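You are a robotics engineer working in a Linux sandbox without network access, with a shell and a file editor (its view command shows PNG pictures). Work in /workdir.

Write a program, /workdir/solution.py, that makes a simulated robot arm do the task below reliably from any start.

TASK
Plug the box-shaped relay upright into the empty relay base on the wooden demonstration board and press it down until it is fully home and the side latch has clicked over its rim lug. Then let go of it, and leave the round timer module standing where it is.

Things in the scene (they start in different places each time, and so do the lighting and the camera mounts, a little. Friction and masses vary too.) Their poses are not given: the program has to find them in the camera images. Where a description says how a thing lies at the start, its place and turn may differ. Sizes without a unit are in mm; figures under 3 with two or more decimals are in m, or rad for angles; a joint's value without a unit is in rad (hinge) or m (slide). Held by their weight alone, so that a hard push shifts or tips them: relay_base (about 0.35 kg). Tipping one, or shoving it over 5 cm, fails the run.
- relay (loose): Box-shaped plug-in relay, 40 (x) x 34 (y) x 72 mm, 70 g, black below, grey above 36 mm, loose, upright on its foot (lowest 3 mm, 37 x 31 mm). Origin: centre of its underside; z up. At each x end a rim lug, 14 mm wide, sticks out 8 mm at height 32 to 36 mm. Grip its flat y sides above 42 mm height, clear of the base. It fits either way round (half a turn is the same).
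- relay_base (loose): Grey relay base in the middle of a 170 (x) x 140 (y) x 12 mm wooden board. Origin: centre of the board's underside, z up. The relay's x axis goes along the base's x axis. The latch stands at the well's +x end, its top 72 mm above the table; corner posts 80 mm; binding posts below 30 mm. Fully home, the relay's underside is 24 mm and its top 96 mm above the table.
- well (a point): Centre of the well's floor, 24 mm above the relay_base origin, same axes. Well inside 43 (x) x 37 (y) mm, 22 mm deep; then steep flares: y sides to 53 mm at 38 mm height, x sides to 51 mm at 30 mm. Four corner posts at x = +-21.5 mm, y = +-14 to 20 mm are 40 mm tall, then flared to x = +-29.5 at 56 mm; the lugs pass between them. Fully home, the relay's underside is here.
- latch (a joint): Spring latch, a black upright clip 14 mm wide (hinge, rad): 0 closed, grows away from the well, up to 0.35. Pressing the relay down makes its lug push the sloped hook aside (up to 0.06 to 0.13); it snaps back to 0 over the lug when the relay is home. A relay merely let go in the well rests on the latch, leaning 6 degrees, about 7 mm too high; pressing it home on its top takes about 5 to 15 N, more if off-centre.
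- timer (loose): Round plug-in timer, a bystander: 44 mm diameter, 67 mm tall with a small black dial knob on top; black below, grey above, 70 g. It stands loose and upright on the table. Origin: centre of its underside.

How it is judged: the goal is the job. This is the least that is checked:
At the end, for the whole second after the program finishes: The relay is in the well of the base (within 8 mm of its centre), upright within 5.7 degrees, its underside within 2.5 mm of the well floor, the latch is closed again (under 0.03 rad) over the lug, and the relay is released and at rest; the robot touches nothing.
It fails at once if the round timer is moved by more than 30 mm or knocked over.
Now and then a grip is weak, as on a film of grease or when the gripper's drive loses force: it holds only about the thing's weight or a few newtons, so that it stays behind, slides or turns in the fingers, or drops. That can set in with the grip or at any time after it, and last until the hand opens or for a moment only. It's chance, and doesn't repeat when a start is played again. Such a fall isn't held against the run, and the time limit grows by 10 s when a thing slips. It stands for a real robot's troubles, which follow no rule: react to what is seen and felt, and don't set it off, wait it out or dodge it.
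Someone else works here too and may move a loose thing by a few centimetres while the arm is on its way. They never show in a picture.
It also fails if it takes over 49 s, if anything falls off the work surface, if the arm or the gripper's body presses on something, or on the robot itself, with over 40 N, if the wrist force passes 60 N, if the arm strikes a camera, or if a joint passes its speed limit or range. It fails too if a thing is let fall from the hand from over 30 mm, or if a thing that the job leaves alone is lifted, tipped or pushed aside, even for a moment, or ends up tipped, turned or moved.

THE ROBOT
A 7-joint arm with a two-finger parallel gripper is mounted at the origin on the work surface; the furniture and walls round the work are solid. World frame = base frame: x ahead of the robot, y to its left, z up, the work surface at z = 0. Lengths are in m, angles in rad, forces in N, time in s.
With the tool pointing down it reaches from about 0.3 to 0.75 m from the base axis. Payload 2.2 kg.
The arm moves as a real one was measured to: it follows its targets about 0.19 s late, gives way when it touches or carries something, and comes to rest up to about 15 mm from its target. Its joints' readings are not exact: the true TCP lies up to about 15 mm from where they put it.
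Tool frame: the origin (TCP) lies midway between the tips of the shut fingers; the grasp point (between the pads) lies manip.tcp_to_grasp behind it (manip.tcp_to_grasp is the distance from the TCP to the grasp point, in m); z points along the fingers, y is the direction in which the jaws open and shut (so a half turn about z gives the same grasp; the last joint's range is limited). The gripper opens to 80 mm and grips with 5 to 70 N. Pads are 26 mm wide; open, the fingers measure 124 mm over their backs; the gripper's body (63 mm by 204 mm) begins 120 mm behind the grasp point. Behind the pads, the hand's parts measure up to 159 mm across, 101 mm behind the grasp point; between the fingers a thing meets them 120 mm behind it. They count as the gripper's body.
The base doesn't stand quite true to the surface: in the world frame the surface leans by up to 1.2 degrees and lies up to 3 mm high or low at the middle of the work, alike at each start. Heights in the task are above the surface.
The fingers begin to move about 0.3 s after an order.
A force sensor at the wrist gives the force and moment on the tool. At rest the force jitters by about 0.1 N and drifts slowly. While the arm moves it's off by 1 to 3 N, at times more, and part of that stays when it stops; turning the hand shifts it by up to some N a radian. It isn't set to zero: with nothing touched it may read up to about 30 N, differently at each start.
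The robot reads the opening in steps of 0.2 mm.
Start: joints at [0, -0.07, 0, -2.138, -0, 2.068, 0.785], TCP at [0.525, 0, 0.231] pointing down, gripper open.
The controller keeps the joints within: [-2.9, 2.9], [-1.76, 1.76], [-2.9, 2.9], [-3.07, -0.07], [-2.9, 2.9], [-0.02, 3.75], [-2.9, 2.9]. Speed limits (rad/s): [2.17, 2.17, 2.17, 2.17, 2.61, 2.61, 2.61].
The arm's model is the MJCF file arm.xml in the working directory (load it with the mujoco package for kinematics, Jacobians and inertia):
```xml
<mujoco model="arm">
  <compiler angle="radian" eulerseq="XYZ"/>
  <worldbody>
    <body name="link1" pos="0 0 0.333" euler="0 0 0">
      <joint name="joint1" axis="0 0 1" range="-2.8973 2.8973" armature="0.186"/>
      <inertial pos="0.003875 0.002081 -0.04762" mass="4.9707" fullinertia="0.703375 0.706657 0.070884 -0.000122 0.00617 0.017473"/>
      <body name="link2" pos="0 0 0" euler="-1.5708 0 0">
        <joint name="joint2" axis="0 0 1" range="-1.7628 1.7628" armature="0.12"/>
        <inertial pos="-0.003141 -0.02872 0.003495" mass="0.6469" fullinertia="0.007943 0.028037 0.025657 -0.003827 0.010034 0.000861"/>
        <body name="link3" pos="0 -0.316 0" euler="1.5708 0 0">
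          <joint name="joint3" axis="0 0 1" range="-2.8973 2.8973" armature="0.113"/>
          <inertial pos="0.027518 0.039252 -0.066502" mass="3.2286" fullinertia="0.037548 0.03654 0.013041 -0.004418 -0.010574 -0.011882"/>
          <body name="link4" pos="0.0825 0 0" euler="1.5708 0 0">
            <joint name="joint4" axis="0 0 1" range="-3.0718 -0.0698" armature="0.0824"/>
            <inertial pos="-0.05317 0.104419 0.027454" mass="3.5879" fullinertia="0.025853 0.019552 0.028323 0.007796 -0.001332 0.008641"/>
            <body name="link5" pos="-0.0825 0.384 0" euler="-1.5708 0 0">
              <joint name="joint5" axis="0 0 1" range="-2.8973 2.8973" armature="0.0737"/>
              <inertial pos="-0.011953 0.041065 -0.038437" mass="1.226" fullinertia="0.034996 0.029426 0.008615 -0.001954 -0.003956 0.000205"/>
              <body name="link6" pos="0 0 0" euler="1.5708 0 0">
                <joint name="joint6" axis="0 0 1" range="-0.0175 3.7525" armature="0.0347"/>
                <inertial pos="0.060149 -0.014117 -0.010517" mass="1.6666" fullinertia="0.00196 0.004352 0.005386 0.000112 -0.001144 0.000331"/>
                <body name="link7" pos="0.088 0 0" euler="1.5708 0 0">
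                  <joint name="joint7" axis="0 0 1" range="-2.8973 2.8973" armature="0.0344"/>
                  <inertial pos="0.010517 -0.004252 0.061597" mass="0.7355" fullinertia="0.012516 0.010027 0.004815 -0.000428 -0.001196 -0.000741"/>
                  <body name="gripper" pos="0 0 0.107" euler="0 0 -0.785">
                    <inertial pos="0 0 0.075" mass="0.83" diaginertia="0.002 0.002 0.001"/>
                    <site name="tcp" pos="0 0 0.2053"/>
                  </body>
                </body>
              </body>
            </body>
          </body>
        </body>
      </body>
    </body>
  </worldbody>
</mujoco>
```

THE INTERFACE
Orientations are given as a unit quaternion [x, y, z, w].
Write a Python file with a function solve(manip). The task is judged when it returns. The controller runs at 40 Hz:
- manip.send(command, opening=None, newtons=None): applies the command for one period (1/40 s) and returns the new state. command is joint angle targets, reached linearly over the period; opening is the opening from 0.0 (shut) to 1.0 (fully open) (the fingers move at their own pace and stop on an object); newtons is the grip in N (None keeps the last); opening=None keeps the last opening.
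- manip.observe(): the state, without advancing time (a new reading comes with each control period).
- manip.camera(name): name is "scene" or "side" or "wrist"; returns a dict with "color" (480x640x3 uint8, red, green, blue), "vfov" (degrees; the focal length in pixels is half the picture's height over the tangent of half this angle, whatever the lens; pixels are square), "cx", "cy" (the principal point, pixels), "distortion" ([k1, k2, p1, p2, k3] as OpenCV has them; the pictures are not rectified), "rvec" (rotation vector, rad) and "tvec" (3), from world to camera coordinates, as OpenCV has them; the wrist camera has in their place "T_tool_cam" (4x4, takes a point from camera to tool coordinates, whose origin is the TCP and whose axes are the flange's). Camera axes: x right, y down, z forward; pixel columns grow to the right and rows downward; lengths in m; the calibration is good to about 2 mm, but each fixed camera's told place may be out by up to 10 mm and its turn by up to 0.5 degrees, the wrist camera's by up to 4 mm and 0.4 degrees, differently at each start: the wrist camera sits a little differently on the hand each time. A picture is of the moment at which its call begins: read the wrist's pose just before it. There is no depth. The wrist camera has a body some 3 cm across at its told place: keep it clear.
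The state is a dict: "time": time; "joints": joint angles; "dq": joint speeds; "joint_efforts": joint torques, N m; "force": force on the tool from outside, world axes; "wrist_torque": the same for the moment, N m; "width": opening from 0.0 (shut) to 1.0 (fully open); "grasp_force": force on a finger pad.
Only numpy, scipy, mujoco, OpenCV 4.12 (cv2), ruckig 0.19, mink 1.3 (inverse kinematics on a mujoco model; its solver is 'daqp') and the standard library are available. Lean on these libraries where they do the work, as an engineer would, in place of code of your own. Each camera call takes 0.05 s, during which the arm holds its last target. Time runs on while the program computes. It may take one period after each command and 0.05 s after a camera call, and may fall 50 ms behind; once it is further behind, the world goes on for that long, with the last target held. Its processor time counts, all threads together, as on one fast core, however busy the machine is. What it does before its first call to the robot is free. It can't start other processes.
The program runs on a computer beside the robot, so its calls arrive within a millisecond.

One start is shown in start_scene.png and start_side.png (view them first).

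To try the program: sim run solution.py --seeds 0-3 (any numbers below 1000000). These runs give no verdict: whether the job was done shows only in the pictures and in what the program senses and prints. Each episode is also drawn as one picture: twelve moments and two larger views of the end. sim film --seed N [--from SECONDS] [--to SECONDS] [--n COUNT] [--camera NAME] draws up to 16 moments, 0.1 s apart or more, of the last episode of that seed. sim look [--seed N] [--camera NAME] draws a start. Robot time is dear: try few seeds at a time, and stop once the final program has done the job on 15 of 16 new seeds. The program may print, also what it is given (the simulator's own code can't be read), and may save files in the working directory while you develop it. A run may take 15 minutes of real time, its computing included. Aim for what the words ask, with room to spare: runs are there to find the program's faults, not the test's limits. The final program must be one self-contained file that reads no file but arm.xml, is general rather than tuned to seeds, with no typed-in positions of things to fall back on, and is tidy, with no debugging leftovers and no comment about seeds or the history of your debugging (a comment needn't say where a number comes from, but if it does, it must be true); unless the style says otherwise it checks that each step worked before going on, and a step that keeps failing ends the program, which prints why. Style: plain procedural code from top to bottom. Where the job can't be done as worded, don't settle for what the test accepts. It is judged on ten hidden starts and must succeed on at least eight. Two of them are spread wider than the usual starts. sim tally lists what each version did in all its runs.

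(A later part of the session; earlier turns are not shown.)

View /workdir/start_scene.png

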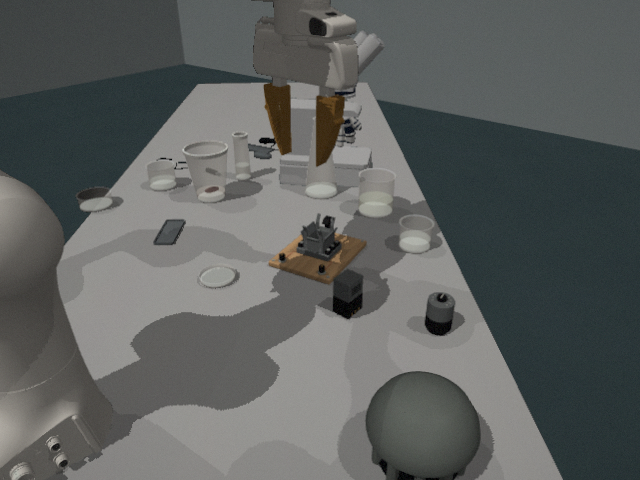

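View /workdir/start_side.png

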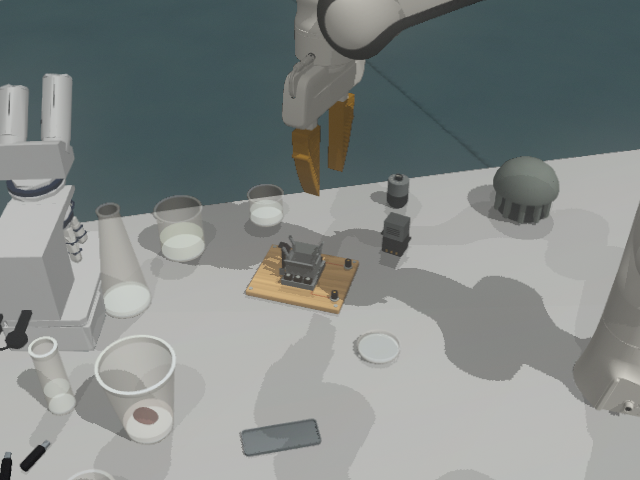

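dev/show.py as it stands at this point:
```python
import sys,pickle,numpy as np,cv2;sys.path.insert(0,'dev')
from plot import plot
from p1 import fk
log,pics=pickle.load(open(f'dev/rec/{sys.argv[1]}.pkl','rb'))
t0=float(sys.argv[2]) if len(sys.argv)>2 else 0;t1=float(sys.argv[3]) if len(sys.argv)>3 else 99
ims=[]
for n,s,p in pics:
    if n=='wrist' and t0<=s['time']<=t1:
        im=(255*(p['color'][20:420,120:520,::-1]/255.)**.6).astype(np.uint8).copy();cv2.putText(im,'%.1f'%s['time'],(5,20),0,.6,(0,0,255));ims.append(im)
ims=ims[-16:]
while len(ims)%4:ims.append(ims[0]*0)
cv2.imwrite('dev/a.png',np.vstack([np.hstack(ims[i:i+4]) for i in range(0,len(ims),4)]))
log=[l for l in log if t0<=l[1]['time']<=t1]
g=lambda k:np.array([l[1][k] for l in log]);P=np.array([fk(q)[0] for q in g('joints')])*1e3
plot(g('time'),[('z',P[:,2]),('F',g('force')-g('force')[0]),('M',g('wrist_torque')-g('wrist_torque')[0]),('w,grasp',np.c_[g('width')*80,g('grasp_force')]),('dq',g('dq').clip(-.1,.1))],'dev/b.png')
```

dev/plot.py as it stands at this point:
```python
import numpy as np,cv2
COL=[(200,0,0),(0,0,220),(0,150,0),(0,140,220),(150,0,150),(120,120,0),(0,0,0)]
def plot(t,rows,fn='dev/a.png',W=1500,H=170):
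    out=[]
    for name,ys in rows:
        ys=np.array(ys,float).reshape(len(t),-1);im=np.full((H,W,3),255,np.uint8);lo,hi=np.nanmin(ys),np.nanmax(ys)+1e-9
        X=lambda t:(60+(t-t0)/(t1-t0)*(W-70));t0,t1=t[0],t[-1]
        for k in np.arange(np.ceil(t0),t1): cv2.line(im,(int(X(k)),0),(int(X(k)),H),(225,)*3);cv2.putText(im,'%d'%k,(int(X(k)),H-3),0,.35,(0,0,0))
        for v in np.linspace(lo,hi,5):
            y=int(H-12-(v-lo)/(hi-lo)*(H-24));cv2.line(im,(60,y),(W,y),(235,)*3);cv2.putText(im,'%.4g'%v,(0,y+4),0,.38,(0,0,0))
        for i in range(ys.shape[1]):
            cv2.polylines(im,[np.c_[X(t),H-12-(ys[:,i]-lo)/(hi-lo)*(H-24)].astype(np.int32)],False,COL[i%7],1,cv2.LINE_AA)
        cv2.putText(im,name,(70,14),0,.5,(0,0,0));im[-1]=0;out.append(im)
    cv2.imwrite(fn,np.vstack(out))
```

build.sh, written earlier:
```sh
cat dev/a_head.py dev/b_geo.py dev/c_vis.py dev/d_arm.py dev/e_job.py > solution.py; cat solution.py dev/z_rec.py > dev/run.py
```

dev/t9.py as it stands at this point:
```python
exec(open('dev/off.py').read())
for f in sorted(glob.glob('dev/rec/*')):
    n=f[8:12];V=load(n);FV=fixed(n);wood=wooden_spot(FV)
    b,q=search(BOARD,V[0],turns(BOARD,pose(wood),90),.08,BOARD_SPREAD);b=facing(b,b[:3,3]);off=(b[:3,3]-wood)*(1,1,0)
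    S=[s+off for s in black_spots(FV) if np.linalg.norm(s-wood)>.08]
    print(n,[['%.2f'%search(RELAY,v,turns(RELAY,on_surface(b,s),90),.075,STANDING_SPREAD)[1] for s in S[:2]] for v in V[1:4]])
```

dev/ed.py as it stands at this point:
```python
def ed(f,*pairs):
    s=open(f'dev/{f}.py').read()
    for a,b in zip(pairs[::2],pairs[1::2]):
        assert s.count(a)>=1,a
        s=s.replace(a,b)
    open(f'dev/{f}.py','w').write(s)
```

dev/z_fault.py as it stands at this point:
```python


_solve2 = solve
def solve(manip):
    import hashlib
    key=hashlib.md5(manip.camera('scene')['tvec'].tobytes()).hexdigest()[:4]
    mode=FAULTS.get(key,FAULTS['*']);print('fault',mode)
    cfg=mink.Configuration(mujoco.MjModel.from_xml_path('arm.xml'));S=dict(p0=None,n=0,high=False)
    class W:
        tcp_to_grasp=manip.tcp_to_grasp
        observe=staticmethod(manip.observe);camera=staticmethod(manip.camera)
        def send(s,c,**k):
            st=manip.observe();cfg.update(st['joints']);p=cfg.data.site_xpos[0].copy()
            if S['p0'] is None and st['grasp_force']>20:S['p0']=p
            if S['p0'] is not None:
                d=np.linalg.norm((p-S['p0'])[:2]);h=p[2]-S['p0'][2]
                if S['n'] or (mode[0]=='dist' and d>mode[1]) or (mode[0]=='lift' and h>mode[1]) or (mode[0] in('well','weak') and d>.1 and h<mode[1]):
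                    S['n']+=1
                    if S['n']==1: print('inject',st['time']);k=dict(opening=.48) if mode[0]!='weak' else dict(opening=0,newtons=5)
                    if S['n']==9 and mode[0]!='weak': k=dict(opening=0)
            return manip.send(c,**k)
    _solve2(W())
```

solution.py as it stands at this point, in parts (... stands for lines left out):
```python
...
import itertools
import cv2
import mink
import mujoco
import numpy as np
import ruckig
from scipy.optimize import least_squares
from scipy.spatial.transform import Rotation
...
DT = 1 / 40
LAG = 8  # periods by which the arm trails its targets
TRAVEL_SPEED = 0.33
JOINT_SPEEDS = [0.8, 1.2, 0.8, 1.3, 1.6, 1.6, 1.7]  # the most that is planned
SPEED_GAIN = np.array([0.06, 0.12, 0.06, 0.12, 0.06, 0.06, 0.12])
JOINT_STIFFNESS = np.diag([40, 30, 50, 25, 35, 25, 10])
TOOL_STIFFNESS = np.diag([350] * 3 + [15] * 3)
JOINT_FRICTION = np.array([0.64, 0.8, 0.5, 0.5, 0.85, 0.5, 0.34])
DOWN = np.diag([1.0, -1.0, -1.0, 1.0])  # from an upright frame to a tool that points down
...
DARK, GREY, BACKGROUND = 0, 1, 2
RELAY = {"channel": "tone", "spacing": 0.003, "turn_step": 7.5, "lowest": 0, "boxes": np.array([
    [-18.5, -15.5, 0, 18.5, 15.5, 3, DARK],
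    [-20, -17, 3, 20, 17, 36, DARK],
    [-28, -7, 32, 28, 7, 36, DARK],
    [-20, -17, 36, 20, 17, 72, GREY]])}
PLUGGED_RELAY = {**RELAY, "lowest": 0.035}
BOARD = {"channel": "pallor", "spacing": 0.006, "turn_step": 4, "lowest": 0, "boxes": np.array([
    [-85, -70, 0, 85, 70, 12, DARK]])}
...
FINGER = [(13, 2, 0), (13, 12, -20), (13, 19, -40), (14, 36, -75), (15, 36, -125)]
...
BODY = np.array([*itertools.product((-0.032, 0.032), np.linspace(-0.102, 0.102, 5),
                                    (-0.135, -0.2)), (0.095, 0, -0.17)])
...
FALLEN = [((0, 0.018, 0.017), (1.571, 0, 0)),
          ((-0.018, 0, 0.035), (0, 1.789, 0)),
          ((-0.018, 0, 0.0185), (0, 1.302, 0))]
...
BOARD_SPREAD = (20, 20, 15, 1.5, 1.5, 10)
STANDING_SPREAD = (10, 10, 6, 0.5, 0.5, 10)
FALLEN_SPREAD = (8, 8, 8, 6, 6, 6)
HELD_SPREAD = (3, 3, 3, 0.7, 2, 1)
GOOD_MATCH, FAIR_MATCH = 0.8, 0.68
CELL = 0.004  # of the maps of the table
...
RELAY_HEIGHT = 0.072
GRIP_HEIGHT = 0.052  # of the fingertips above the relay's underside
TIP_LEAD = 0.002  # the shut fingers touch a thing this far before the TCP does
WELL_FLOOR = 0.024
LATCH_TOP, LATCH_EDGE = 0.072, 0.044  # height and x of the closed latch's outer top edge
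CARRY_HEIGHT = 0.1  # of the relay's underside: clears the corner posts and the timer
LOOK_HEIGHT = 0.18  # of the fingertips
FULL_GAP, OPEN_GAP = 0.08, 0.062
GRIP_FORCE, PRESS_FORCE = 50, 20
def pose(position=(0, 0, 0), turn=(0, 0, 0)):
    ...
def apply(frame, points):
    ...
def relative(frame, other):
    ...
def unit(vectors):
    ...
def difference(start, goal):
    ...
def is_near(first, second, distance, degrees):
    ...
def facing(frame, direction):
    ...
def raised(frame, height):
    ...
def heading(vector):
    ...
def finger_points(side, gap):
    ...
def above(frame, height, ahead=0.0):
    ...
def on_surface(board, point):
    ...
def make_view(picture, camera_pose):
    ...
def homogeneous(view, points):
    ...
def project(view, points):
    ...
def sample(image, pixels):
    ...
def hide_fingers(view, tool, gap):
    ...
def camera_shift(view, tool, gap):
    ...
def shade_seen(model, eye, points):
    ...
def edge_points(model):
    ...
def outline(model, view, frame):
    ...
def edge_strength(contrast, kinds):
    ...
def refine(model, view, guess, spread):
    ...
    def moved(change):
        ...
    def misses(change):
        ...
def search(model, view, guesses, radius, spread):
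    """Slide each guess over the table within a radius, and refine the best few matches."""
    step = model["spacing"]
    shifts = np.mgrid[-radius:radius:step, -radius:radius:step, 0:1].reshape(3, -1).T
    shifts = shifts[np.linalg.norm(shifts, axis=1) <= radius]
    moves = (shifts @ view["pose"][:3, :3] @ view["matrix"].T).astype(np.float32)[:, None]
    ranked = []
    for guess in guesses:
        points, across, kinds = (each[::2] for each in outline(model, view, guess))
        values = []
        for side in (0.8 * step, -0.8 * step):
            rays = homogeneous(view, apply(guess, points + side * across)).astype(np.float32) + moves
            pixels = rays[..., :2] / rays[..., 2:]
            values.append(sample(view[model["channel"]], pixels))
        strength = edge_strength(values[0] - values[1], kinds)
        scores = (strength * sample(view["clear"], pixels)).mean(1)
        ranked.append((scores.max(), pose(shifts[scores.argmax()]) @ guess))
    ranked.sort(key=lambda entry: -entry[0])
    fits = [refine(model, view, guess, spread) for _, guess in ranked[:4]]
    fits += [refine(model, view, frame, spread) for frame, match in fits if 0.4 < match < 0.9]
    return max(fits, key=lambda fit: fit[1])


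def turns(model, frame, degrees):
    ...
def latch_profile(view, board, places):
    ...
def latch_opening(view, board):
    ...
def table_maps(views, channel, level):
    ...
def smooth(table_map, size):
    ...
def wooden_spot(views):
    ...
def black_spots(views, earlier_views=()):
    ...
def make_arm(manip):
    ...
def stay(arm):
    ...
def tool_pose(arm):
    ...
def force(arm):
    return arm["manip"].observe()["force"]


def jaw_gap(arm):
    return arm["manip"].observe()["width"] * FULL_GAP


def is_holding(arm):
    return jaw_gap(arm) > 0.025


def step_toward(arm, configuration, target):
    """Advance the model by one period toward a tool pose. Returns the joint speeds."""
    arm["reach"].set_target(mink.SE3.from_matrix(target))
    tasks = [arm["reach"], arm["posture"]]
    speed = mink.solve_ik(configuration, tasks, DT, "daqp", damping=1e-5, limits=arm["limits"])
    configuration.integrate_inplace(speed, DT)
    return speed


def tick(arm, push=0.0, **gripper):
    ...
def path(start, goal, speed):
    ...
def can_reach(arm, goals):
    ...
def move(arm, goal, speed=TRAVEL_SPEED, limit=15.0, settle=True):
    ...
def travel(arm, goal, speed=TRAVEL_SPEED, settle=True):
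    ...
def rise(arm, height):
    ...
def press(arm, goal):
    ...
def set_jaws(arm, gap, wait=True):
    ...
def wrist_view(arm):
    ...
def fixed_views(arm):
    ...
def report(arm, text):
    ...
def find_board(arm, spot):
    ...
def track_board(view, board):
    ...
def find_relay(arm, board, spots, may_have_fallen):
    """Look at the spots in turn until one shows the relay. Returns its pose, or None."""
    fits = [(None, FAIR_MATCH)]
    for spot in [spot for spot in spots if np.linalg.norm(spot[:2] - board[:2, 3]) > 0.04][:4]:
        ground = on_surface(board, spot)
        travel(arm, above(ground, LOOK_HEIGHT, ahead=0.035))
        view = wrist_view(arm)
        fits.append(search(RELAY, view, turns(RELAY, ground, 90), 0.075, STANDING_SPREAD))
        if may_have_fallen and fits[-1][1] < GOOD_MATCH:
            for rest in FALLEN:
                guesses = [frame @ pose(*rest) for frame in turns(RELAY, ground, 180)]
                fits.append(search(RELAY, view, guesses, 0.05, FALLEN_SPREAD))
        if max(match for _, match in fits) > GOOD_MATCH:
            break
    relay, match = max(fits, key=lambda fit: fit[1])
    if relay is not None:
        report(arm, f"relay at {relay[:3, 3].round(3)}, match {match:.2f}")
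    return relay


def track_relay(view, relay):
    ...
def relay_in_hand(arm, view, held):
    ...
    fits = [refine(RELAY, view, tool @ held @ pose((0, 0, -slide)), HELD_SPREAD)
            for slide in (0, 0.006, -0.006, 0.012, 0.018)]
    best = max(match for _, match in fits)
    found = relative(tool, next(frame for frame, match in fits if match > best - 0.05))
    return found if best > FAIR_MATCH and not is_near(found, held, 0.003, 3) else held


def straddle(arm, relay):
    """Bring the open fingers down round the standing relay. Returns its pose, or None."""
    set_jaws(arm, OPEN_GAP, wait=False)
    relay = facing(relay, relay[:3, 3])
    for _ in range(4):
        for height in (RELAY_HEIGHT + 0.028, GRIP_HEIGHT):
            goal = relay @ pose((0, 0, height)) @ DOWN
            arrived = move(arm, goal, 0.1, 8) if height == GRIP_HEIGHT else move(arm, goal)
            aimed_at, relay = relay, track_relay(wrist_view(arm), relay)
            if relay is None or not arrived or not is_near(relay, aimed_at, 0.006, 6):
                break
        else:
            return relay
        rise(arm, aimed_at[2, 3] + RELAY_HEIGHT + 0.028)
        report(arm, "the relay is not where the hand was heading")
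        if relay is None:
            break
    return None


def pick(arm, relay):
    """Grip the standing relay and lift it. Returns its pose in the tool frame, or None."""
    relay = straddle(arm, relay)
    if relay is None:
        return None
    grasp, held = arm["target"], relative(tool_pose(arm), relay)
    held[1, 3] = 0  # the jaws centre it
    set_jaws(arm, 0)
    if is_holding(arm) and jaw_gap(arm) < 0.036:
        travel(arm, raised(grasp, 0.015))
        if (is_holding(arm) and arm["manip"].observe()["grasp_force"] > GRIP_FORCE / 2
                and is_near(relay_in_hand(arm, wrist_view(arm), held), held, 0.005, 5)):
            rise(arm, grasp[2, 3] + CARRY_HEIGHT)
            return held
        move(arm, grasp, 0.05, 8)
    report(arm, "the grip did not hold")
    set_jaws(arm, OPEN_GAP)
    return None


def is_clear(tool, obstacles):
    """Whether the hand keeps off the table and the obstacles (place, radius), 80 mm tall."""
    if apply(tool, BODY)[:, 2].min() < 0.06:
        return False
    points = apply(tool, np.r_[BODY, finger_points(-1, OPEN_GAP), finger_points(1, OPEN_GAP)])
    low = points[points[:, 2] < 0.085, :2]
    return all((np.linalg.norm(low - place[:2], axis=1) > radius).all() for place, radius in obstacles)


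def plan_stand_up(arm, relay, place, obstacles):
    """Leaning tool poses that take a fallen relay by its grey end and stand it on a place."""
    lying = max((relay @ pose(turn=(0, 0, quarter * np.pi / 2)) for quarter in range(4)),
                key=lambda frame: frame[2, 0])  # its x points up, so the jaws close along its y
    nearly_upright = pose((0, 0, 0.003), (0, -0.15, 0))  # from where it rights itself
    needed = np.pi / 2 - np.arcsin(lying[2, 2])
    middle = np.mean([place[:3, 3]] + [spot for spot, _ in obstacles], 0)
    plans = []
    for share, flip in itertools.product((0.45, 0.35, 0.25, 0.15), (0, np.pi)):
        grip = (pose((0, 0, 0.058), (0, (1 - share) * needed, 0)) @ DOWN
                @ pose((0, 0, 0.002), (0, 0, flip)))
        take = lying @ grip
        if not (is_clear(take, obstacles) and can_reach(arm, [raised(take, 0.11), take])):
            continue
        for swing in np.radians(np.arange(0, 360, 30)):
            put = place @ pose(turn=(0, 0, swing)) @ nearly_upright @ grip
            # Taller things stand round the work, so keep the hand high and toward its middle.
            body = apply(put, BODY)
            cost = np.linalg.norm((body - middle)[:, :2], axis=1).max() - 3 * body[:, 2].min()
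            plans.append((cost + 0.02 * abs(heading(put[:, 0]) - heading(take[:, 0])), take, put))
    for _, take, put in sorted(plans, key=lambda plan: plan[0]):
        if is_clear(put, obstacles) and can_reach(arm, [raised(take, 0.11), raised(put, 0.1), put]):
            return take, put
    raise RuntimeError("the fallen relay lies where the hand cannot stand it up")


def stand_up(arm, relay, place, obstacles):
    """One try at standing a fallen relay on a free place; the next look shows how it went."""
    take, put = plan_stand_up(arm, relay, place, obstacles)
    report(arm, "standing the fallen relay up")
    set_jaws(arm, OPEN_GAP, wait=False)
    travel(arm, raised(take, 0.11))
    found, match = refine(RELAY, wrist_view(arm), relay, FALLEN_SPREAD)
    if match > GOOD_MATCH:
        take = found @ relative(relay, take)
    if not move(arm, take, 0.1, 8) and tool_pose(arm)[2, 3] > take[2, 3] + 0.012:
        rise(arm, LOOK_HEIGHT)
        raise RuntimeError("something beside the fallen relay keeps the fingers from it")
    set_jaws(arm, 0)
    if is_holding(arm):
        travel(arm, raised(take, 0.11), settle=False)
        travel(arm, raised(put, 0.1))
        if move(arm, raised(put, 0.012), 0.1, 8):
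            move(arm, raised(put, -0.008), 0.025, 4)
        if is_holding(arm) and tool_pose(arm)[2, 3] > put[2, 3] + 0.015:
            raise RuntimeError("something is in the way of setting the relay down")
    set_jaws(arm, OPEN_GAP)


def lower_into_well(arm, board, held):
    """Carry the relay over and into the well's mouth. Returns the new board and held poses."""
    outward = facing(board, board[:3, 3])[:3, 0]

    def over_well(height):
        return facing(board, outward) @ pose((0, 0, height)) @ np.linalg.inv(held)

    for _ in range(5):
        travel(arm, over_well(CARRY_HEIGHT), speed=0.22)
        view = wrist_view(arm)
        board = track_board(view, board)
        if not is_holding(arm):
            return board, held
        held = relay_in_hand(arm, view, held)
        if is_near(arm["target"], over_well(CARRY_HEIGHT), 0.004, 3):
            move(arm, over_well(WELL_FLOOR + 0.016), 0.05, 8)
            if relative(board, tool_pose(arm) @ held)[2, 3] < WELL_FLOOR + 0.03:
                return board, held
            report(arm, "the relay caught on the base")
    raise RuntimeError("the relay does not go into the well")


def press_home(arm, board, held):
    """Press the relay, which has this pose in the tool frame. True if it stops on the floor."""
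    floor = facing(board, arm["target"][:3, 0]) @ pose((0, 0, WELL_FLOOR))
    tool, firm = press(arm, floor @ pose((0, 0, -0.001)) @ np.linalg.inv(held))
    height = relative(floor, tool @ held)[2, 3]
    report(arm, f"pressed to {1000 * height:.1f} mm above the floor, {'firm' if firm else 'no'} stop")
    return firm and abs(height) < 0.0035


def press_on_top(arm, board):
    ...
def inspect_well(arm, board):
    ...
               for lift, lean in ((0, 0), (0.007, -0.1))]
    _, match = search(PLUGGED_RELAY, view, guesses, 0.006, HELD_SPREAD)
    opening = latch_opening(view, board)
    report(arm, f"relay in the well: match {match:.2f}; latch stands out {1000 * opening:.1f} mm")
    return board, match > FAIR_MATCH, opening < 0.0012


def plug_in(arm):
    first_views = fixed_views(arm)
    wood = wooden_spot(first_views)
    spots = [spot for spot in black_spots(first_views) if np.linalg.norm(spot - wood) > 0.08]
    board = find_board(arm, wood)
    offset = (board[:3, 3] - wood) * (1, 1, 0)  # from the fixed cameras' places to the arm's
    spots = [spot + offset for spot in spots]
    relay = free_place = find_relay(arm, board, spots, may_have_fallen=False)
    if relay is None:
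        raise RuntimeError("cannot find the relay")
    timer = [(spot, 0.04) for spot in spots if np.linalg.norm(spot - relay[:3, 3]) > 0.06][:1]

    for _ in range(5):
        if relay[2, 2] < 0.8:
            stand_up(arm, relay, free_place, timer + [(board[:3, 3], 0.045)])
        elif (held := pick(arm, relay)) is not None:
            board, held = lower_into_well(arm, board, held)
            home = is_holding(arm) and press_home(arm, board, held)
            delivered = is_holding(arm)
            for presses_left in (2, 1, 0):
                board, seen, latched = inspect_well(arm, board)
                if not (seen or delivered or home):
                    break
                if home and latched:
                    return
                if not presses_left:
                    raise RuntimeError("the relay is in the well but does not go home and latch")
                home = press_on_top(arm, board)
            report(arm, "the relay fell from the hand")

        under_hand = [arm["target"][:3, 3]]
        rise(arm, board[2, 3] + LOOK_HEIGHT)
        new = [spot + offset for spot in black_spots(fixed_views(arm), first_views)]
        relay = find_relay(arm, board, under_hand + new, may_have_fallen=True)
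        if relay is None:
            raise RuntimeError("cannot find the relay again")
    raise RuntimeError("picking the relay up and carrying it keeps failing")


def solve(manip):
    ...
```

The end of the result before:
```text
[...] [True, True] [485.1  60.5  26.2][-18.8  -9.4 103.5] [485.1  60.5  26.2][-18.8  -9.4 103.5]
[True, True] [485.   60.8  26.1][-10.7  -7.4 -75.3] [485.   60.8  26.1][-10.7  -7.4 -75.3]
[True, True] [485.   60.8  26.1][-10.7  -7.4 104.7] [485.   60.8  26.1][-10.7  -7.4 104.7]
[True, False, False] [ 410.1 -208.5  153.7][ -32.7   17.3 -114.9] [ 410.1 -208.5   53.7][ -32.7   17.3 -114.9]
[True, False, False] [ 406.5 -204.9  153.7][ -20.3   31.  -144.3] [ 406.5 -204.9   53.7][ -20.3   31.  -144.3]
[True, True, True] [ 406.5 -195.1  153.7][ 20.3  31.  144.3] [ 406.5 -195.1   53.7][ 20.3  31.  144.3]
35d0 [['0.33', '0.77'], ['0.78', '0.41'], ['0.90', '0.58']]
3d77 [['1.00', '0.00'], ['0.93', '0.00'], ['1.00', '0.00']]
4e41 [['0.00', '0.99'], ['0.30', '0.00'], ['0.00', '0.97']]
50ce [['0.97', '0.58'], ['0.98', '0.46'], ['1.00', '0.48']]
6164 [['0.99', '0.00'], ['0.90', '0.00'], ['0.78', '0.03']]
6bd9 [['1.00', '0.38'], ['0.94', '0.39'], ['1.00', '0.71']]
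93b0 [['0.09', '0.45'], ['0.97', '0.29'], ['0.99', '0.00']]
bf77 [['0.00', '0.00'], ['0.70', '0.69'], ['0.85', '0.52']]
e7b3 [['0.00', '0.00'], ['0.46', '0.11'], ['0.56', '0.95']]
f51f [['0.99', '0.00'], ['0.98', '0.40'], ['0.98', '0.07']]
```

```bash
cd /workdir; python - <<'E'
exec(open('dev/ed.py').read())
ed('c_vis','''    fits += [refine(model, view, frame, spread) for frame, match in fits if 0.4 < match < 0.9]
''','')
ed('e_job','''                fits.append(search(RELAY, view, guesses, 0.05, FALLEN_SPREAD))
''','''                rough, _ = search(RELAY, view, guesses, 0.05, FALLEN_SPREAD)
                fits.append(refine(RELAY, view, rough, FALLEN_SPREAD))
''')
E
sh dev/build.sh
(cat dev/run.py dev/z_fault.py; echo "FAULTS={'e7b3':('dist',.06),'bf77':('dist',.06),'*':('lift',.03)}") > dev/fault.py; sim run dev/fault.py --seeds 1,5,6
```

```text
seed 1: stopped at 59.00 s: out of time (59.0 s, 1.81 s of it while the program computed)
  peaks (forces smoothed over 0.04 s; joint_speed as a share of its limit): {'wrist_N': 2.41, 'joint_speed': 0.69}
  printed:
    fault ('dist', 0.06)
      2.3 s: board at [0.547 0.22  0.007], match 1.00
      5.4 s: relay at [ 0.395 -0.345 -0.009], match 0.97
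      8.4 s: the relay is not where the hand was heading
    inject 13.9
     19.2 s: relay in the well: match 0.50; latch stands out -0.5 mm
     19.2 s: the relay fell from the hand
     23.2 s: relay at [ 0.428 -0.138  0.014], match 0.99
     23.4 s: standing the fallen relay up
     41.5 s: relay at [ 0.394 -0.345 -0.009], match 0.89
     44.5 s: the relay is not where the hand was heading
     49.8 s: the grip did not hold
     54.6 s: relay at [ 0.394 -0.346 -0.01 ], match 0.98
    dev/rec/bf77.pkl
seed 5: stopped at 49.00 s: out of time (49.0 s, 1.63 s of it while the program computed)
  peaks (forces smoothed over 0.04 s; joint_speed as a share of its limit): {'wrist_N': 22.47, 'joint_speed': 0.67}
  printed:
    fault ('lift', 0.03)
      1.9 s: board at [0.549 0.102 0.004], match 1.00
      4.2 s: relay at [ 0.433 -0.144 -0.004], match 0.98
    inject 9.525
     13.4 s: relay in the well: match 0.58; latch stands out -0.2 mm
     13.4 s: the relay fell from the hand
     16.6 s: relay at [ 0.465 -0.119  0.032], match 1.00
     16.9 s: standing the fallen relay up
     35.0 s: relay at [ 0.434 -0.145 -0.006], match 0.93
     47.7 s: pressed to -0.0 mm above the floor, firm stop
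    dev/rec/f51f.pkl
seed 6: stopped at 49.00 s: out of time (49.0 s, 2.85 s of it while the program computed)
  peaks (forces smoothed over 0.04 s; joint_speed as a share of its limit): {'wrist_N': 2.55, 'joint_speed': 0.67}
  printed:
    fault ('dist', 0.06)
      2.0 s: board at [0.588 0.134 0.005], match 1.00
      6.8 s: relay at [ 0.415 -0.2   -0.005], match 0.94
    inject 13.7333
     17.4 s: relay in the well: match 0.46; latch stands out -0.5 mm
     17.4 s: the relay fell from the hand
     24.3 s: relay at [ 0.464 -0.02   0.033], match 1.00
     24.5 s: standing the fallen relay up
     43.5 s: relay at [ 0.417 -0.199 -0.004], match 1.00
    dev/rec/e7b3.pkl
seed 1 drawn, picture: /workdir/pics/film_24_1.png
seed 5 drawn, picture: /workdir/pics/film_24_5.png
seed 6 drawn, picture: /workdir/pics/film_24_6.png
3 run
```

```bash
cd /workdir; python dev/show.py bf77 4 59; cat > dev/t10.py <<'E'
exec(open('dev/off.py').read())
from plot import plot
V=load('bf77');r=pose((.395,-.345,-.009),(0,0,np.radians(-119)))
for v in V:
    if 4<v['t']<13 or v['t']>41:
        F,q=refine(RELAY,v,r,STANDING_SPREAD);print(round(v['t'],1),fmt(F),round(q,2),fmt(v['tool']@DOWN))
log,pics=pickle.load(open('dev/rec/bf77.pkl','rb'))
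g=lambda k:np.array([l[1][k] for l in log]);P=np.array([fk(q)[0] for q in g('joints')])*1e3
plot(g('time'),[('dq',g('dq')),('q',g('joints')),('z',P[:,2]),('F',g('force')-g('force')[0]),('w',np.c_[g('width')*80,g('grasp_force')])],'dev/b.png',H=200,W=1800)
E
python dev/t10.py
```

View /workdir/dev/a.png

View /workdir/dev/b.png

```text
5.2 [ 394.9 -345.6   -8. ][  -0.1   -0.6 -118.8] 0.97 [ 437.3 -321.9  177.9][ 0.5 -1.2 13.4]
8.3 [ 398.  -340.9   -8. ][  -0.3   -0.5 -118.5] 1.0 [ 392.8 -345.6   91.2][   0.3   -1.2 -119. ]
9.1 [ 398.3 -340.9   -8.4][  -0.4   -0.5 -118.6] 0.98 [ 397.1 -340.9   93.8][  -0.2   -1.2 -119.3]
10.5 [ 398.4 -340.    -7. ][  -0.5   -0.6 -118.5] 0.96 [ 397.4 -341.3   45. ][  -0.5   -1.1 -119.3]
12.1 [ 396.4 -341.1  -13.8][  -0.3   -0.4 -110.9] 0.39 [ 398.2 -340.9   60.6][  -0.5   -1.2 -119.1]
41.2 [ 394.3 -345.4   -7. ][  -0.3   -0.6 -116.3] 0.89 [ 415.1 -334.4  173.8][ 0.7 -1.8 13. ]
44.4 [ 397.4 -340.7   -7.7][  -0.4   -0.6 -116.3] 0.98 [ 390.8 -345.9   91.2][   0.2   -1.6 -116.4]
45.3 [ 397.5 -340.8   -7.9][  -0.4   -0.4 -116.3] 0.96 [ 396.2 -341.1   93.2][  -0.2   -1.4 -117. ]
46.8 [ 397.5 -340.    -7.6][  -0.4   -0.5 -116. ] 0.65 [ 396.5 -341.5   45.5][  -0.4   -1.1 -116.7]
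54.4 [ 393.8 -346.4   -7.7][  -0.2   -0.5 -116.5] 0.98 [ 426.6 -334.9  174.7][ 0.7 -1.7 13.3]
57.4 [ 396.9 -342.1   -7. ][  -0.4   -0.5 -116.5] 0.99 [ 391.2 -346.8   90.8][   0.3   -1.6 -116.7]
58.8 [ 397.2 -341.    -7.3][  -0.5   -0.6 -116.6] 0.97 [ 395.9 -342.6   44.8][   0.1   -1.3 -117.1]
```

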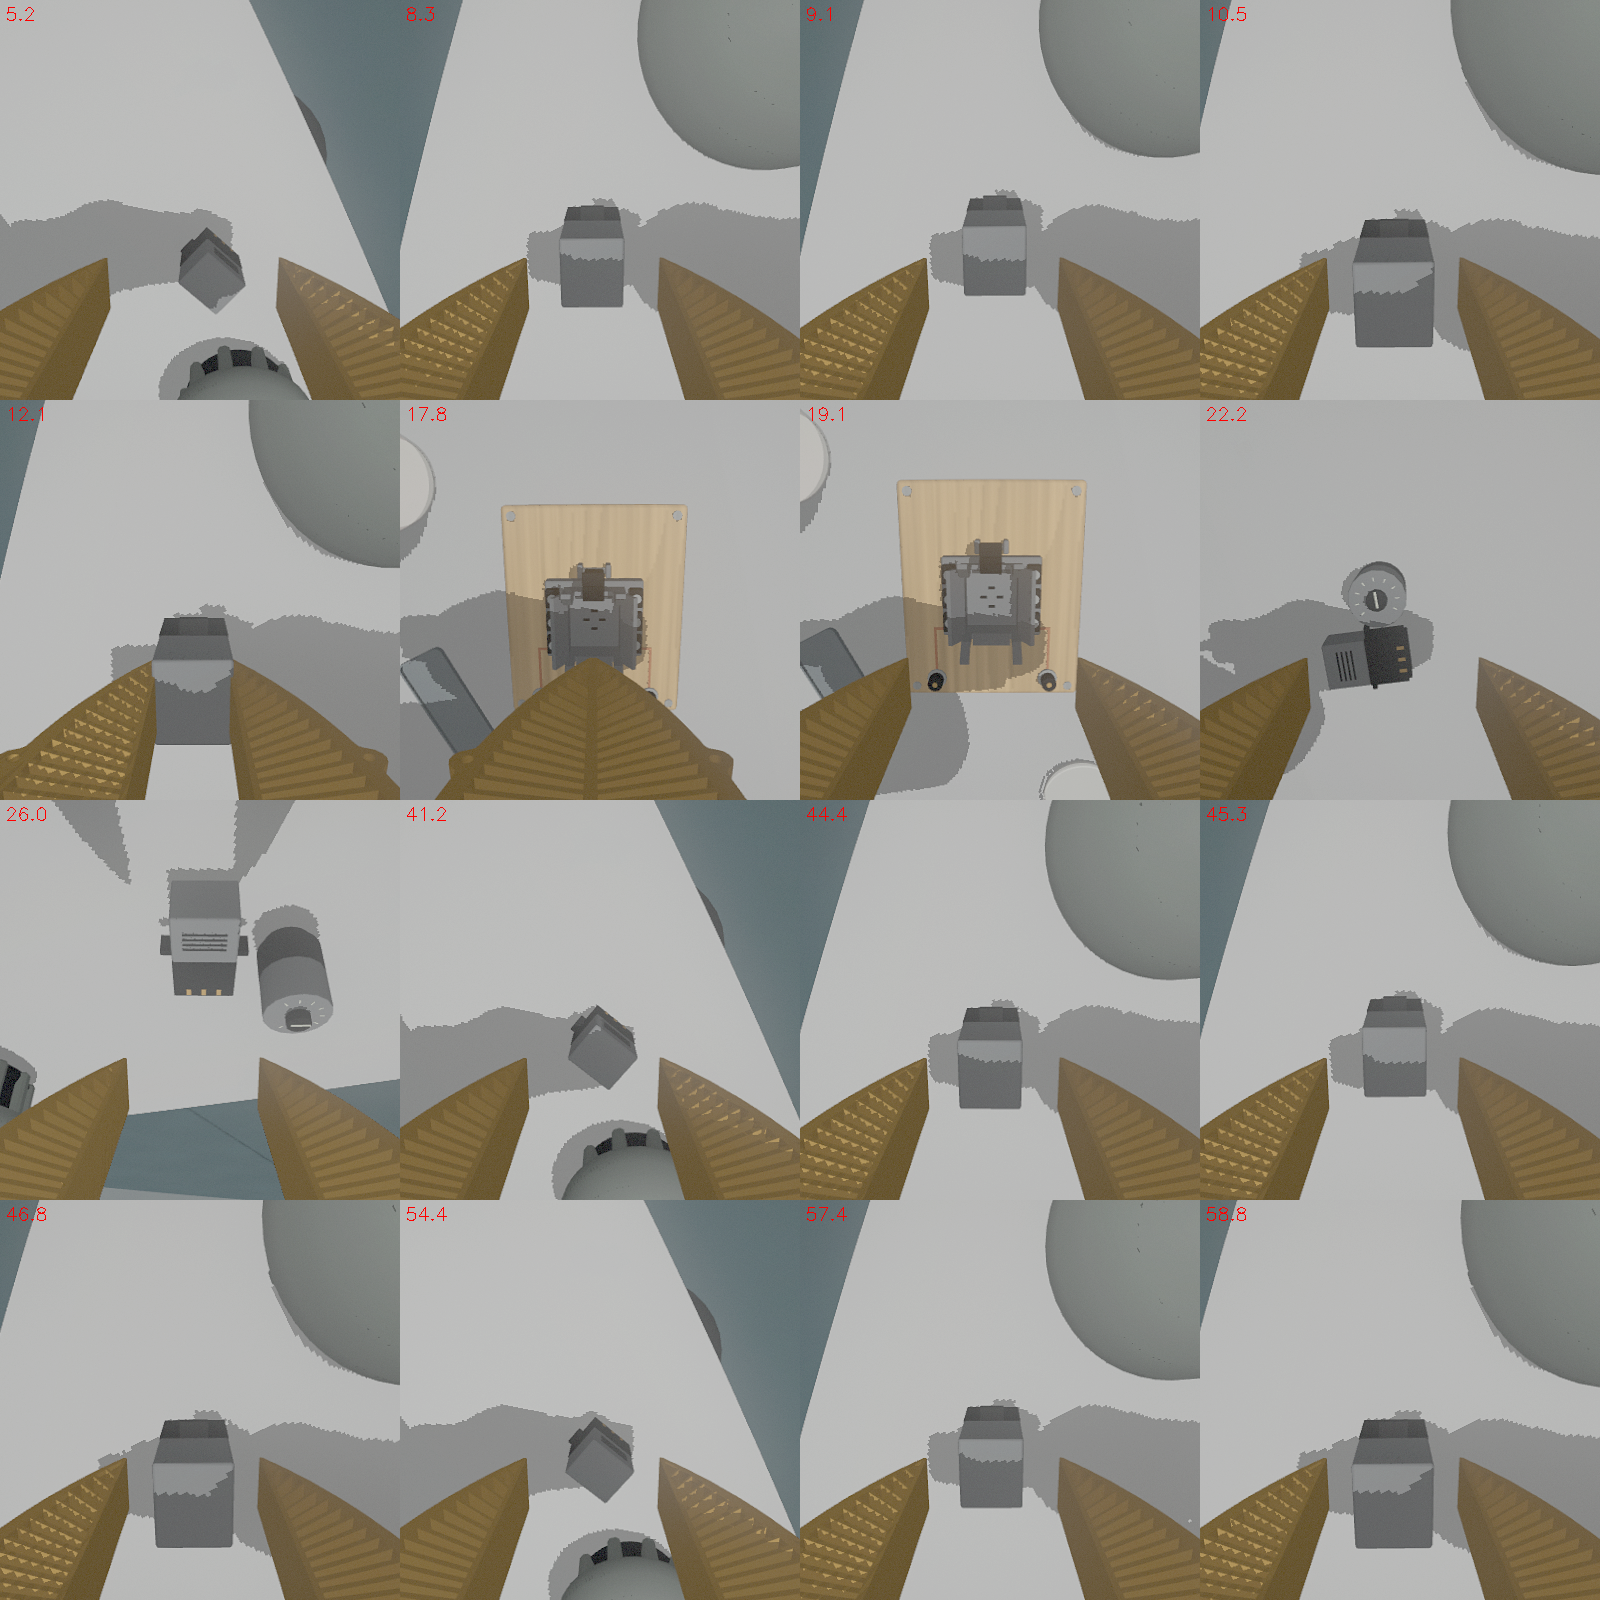

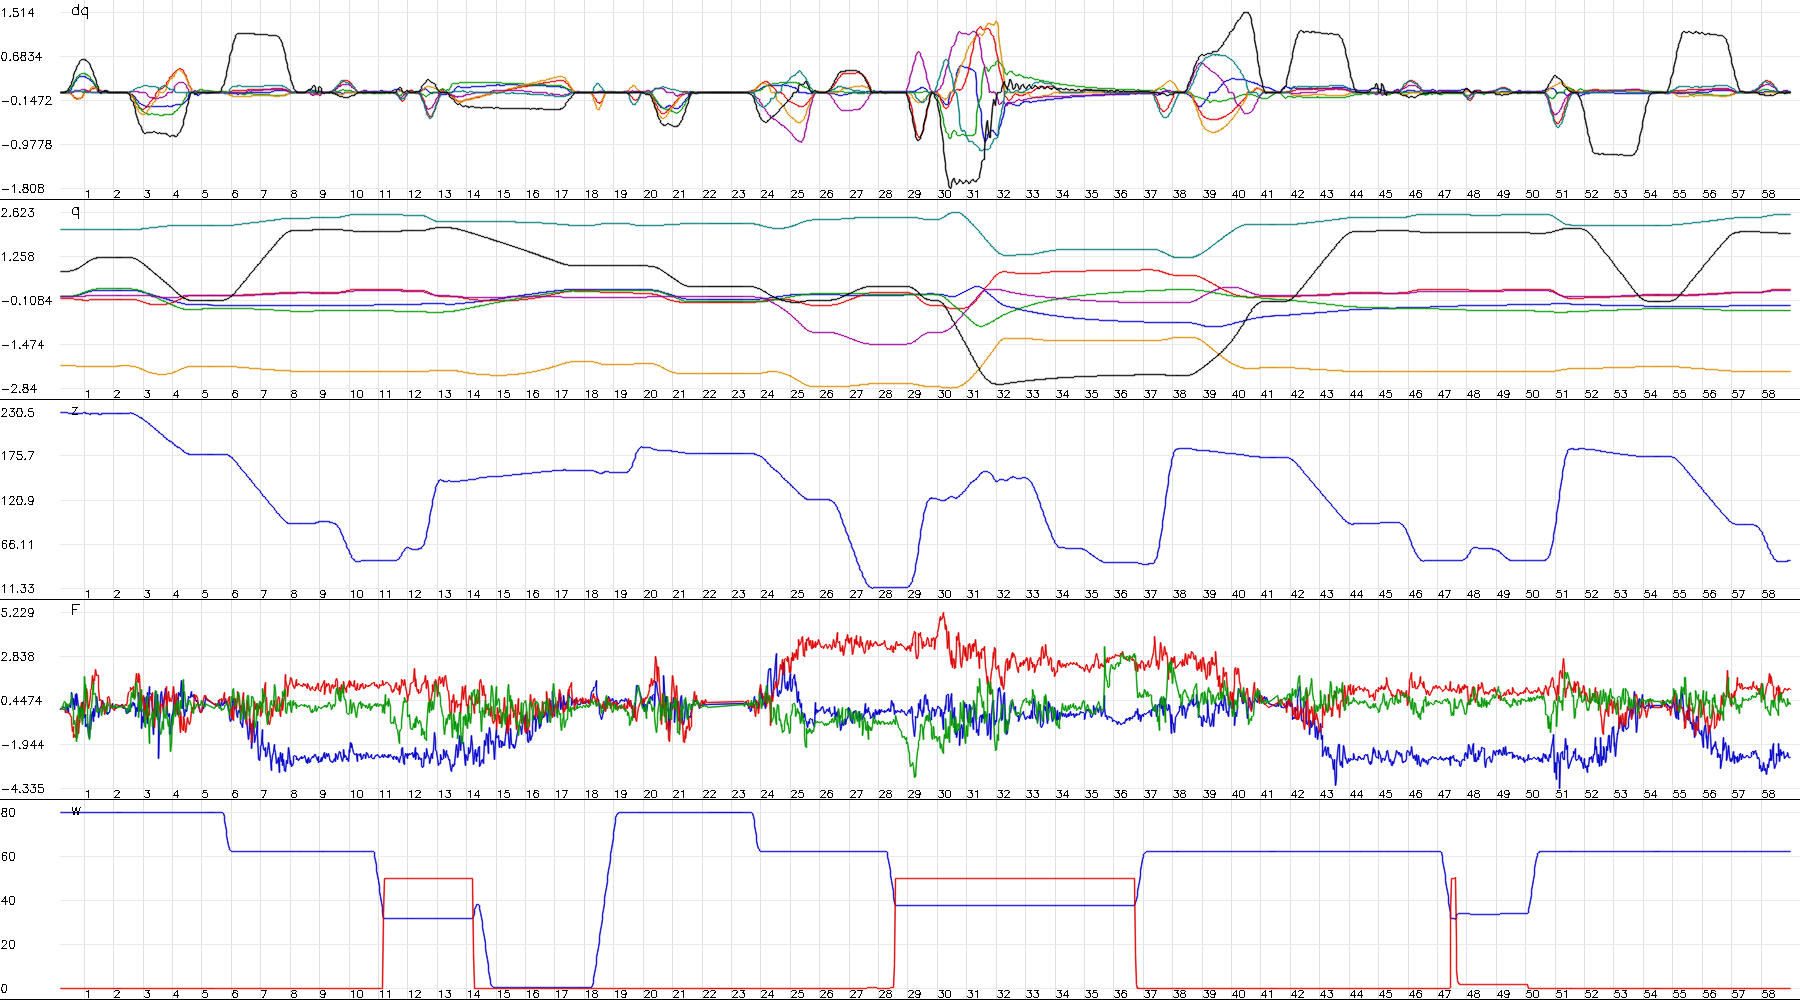

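```bash
cd /workdir; python - <<'E'
exec(open('dev/ed.py').read())
def swap(f,a,b,new):
    s=open(f'dev/{f}.py').read();open(f'dev/{f}.py','w').write(s[:s.index(a)]+new+s[s.index(b):])
swap('d_arm','def move(','def rise(','''def move(arm, goal, speed=TRAVEL_SPEED, limit=15, settle=True, carrying=False):
    """Move in a straight line. False if stopped by a force over limit; a lost load ends it too."""
    unloaded = force(arm)
    targets = list(path(arm["target"], goal, speed))
    for count, target in enumerate(targets + [goal] * (3 * LAG if settle else 0)):
        arm["target"] = target
        blocked = np.linalg.norm(tick(arm)["force"] - unloaded) > limit
        if blocked or (carrying and not is_holding(arm)):
            stay(arm)
            return not blocked
        if count > len(targets) + LAG and is_near(tool_pose(arm), goal, 0.001, 0.5):
            break
    return True


def travel(arm, goal, **how):
    """A move on which nothing should be touched."""
    if not move(arm, goal, limit=25, **how):
        raise RuntimeError("the hand ran into something")


''')
ed('d_arm','''def is_holding(arm):
    return jaw_gap(arm) > 0.025
''','''def is_holding(arm):
    """Whether something keeps the closed jaws apart."""
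    return jaw_gap(arm) > 0.025


def is_gripping_well(arm):
    """Whether the jaws press firmly on the relay's flat sides."""
    return 0.028 < jaw_gap(arm) < 0.036 and arm["manip"].observe()["grasp_force"] > GRIP_FORCE / 2
''')
swap('e_job','def straddle(','def is_clear(','''def straddle(arm, relay):
    """Bring the open fingers down round the standing relay. Returns its pose, or None."""
    set_jaws(arm, OPEN_GAP, wait=False)
    outward = heading(relay[:, 3])
    easy = np.clip(heading(arm["target"][:, 0]), outward - 0.3, outward + 0.7)  # for the last joint
    relay = facing(relay, np.array([np.cos(easy), np.sin(easy)]))
    hover = RELAY_HEIGHT + 0.028
    for _ in range(4):
        for height, speed, limit, slack in ((hover, TRAVEL_SPEED, 18, 0.008),
                                            (GRIP_HEIGHT, 0.1, 8, 0.005)):
            arrived = move(arm, relay @ pose((0, 0, height)) @ DOWN, speed, limit)
            aimed_at, relay = relay, track_relay(wrist_view(arm), relay)
            if relay is None or not arrived or not is_near(relay, aimed_at, slack, 6):
                break
        else:
            return relay
        rise(arm, aimed_at[2, 3] + hover)
        report(arm, "the relay is not where the hand was heading")
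        if relay is None:
            break
    return None


def pick(arm, relay):
    """Grip the straddled relay and lift it. Returns its pose in the tool frame, or None."""
    grasp, held = arm["target"], relative(tool_pose(arm), relay)
    held[1, 3] = 0  # the jaws centre it
    set_jaws(arm, 0)
    if is_gripping_well(arm):
        travel(arm, raised(grasp, 0.015))
        seen = relay_in_hand(arm, wrist_view(arm), held)
        if is_gripping_well(arm) and is_near(seen, held, 0.005, 5):
            rise(arm, grasp[2, 3] + CARRY_HEIGHT)
            if is_gripping_well(arm):
                return seen
    report(arm, "the grip did not hold")
    if is_holding(arm):
        move(arm, grasp, 0.15, 8, carrying=True)
    set_jaws(arm, OPEN_GAP)
    return None


''')
ed('e_job','''    """Leaning tool poses that take a fallen relay by its grey end and stand it on a place."""''','''    """Leaning tool poses to take a fallen relay and put it on a place, and its pose there."""''',
'''            put = place @ pose(turn=(0, 0, swing)) @ nearly_upright @ grip
''','''            standing = place @ pose(turn=(0, 0, swing))
            put = standing @ nearly_upright @ grip
''','''            plans.append((cost + 0.02 * abs(heading(put[:, 0]) - heading(take[:, 0])), take, put))
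    for _, take, put in''','''            cost += 0.02 * abs(heading(put[:, 0]) - heading(take[:, 0]))
            plans.append((cost, take, put, standing))
    for _, take, put, standing in''','            return take, put\n','            return take, put, standing\n')
swap('e_job','def stand_up(','def press_home(','''def stand_up(arm, relay, place, obstacles):
    """Stand a fallen relay on a free place. Returns its new pose, or None if it got away."""
    take, put, standing = plan_stand_up(arm, relay, place, obstacles)
    report(arm, "standing the fallen relay up")
    set_jaws(arm, OPEN_GAP, wait=False)
    travel(arm, raised(take, 0.11))
    found, match = refine(RELAY, wrist_view(arm), relay, FALLEN_SPREAD)
    if match > GOOD_MATCH:
        take = found @ relative(relay, take)
    if not move(arm, take, 0.1, 8) and tool_pose(arm)[2, 3] > take[2, 3] + 0.012:
        rise(arm, LOOK_HEIGHT)
        raise RuntimeError("something beside the fallen relay keeps the fingers from it")
    set_jaws(arm, 0)
    travel(arm, raised(take, 0.11), settle=False, carrying=True)
    travel(arm, raised(put, 0.1), carrying=True)
    if move(arm, raised(put, 0.014), 0.12, 8, settle=False, carrying=True):
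        move(arm, raised(put, -0.007), 0.03, 5, carrying=True)
    if not is_holding(arm):
        return None
    if tool_pose(arm)[2, 3] > put[2, 3] + 0.018:
        raise RuntimeError("something is in the way of setting the relay down")
    set_jaws(arm, OPEN_GAP)
    rise(arm, place[2, 3] + RELAY_HEIGHT + 0.06)
    return standing


def lower_into_well(arm, board, held):
    """Carry the relay into the well's mouth, unless it falls. Returns new board and held poses."""
    outward = facing(board, board[:3, 3])[:3, 0]

    def over_well(height):
        return facing(board, outward) @ pose((0, 0, height)) @ np.linalg.inv(held)

    for _ in range(5):
        travel(arm, over_well(CARRY_HEIGHT), speed=0.22, carrying=True)
        if not is_holding(arm):
            return board, held
        view = wrist_view(arm)
        board, held = track_board(view, board), relay_in_hand(arm, view, held)
        if is_near(arm["target"], over_well(CARRY_HEIGHT), 0.004, 3):
            move(arm, over_well(WELL_FLOOR + 0.016), 0.05, 8, carrying=True)
            if relative(board, tool_pose(arm) @ held)[2, 3] < WELL_FLOOR + 0.03:
                return board, held
            report(arm, "stopped short of the well")
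    raise RuntimeError("the relay does not go into the well")


''')
swap('e_job','def plug_in(','def solve(','''def seat(arm, board, held):
    """Get the relay home, latched and released. False if it has fallen outside the well."""
    delivered = is_holding(arm)
    if not delivered and np.linalg.norm(arm["target"][:2, 3] - board[:2, 3]) > 0.08:
        return False
    home = delivered and press_home(arm, board, held)
    for presses_left in (2, 1, 0):
        board, seen, latched = inspect_well(arm, board)
        if home and latched:
            return True
        if not (seen or delivered):
            return False
        if presses_left:
            home = press_on_top(arm, board)
    raise RuntimeError("the relay does not go home and latch")


def plug_in(arm):
    first_views = fixed_views(arm)
    wood = wooden_spot(first_views)
    spots = [spot for spot in black_spots(first_views) if np.linalg.norm(spot - wood) > 0.08]
    board = find_board(arm, wood)
    offset = (board[:3, 3] - wood) * (1, 1, 0)  # from the fixed cameras' places to the arm's
    spots = [spot + offset for spot in spots]
    relay = free_place = find_relay(arm, board, spots, may_have_fallen=False)
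    timer = [(spot, 0.04) for spot in spots if np.linalg.norm(spot - relay[:3, 3]) > 0.06][:1]

    for _ in range(6):
        if relay is None:
            set_jaws(arm, FULL_GAP, wait=False)
            rise(arm, board[2, 3] + LOOK_HEIGHT)
            spots = [spot + offset for spot in black_spots(fixed_views(arm), first_views)]
            spots.insert(1, arm["target"][:3, 3])
            relay = find_relay(arm, board, spots, may_have_fallen=True)
        if relay[2, 2] < 0.8:
            relay = stand_up(arm, relay, free_place, timer + [(board[:3, 3], 0.045)])
            continue
        relay = straddle(arm, relay)
        held = None if relay is None else pick(arm, relay)
        if held is None:
            continue
        board, held = lower_into_well(arm, board, held)
        if seat(arm, board, held):
            return
        report(arm, "the relay fell from the hand")
        relay = None
    raise RuntimeError("picking the relay up and carrying it keeps failing")


''')
ed('e_job','''until one shows the relay. Returns its pose, or None."""''','''until one shows the relay. Returns its pose."""''','''    if relay is not None:
        report(arm, f"relay at''','''    if relay is None:
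        raise RuntimeError("cannot find the relay")
    report(arm, f"relay at''')
E
sh dev/build.sh
(cat dev/run.py dev/z_fault.py; echo "FAULTS={'e7b3':('dist',.06),'3d77':('well',.09),'*':('lift',.03)}") > dev/fault.py; sim run dev/fault.py --seeds 5-7
```

```text
seed 5: ran (49.9 s, 1.8 s of it while the program computed)
  peaks (forces smoothed over 0.04 s; joint_speed as a share of its limit): {'wrist_N': 22.07, 'joint_speed': 0.67}
  printed:
    fault ('lift', 0.03)
      2.0 s: board at [0.549 0.102 0.004], match 1.00
      4.1 s: relay at [ 0.433 -0.144 -0.005], match 0.98
    inject 9.4417
      9.8 s: the grip did not hold
     12.8 s: the relay is not where the hand was heading
     16.8 s: relay at [ 0.47  -0.118  0.033], match 1.00
     17.1 s: standing the fallen relay up
     45.9 s: pressed to -0.0 mm above the floor, firm stop
     48.6 s: relay in the well: match 0.87; latch stands out 0.0 mm
     48.6 s: done: the relay is home, latched and released
    dev/rec/f51f.pkl
seed 6: ran (51.61 s, 1.98 s of it while the program computed)
  peaks (forces smoothed over 0.04 s; joint_speed as a share of its limit): {'wrist_N': 22.17, 'joint_speed': 0.66}
  printed:
    fault ('dist', 0.06)
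      2.1 s: board at [0.589 0.134 0.006], match 1.00
      6.9 s: relay at [ 0.415 -0.2   -0.004], match 0.95
    inject 13.9
     14.6 s: the relay fell from the hand
     17.6 s: relay at [ 0.43  -0.04   0.032], match 1.00
     17.8 s: standing the fallen relay up
     47.5 s: pressed to 0.1 mm above the floor, firm stop
     50.3 s: relay in the well: match 0.79; latch stands out -0.5 mm
     50.3 s: done: the relay is home, latched and released
    dev/rec/e7b3.pkl
seed 7: ran (21.82 s, 1.23 s of it while the program computed)
  peaks (forces smoothed over 0.04 s; joint_speed as a share of its limit): {'wrist_N': 6.82, 'joint_speed': 0.42}
  printed:
    fault ('well', 0.09)
      1.7 s: board at [0.635 0.041 0.004], match 1.00
      4.1 s: relay at [ 0.62  -0.231 -0.001], match 0.93
    inject 14.7583
     17.4 s: relay in the well: match 0.66; latch stands out 1.8 mm
     17.4 s: the relay fell from the hand
     20.5 s: giving up: cannot find the relay
    dev/rec/3d77.pkl
seed 5 drawn, picture: /workdir/pics/film_27_5.png
seed 6 drawn, picture: /workdir/pics/film_27_6.png
seed 7 drawn, picture: /workdir/pics/film_27_7.png
3 run
```

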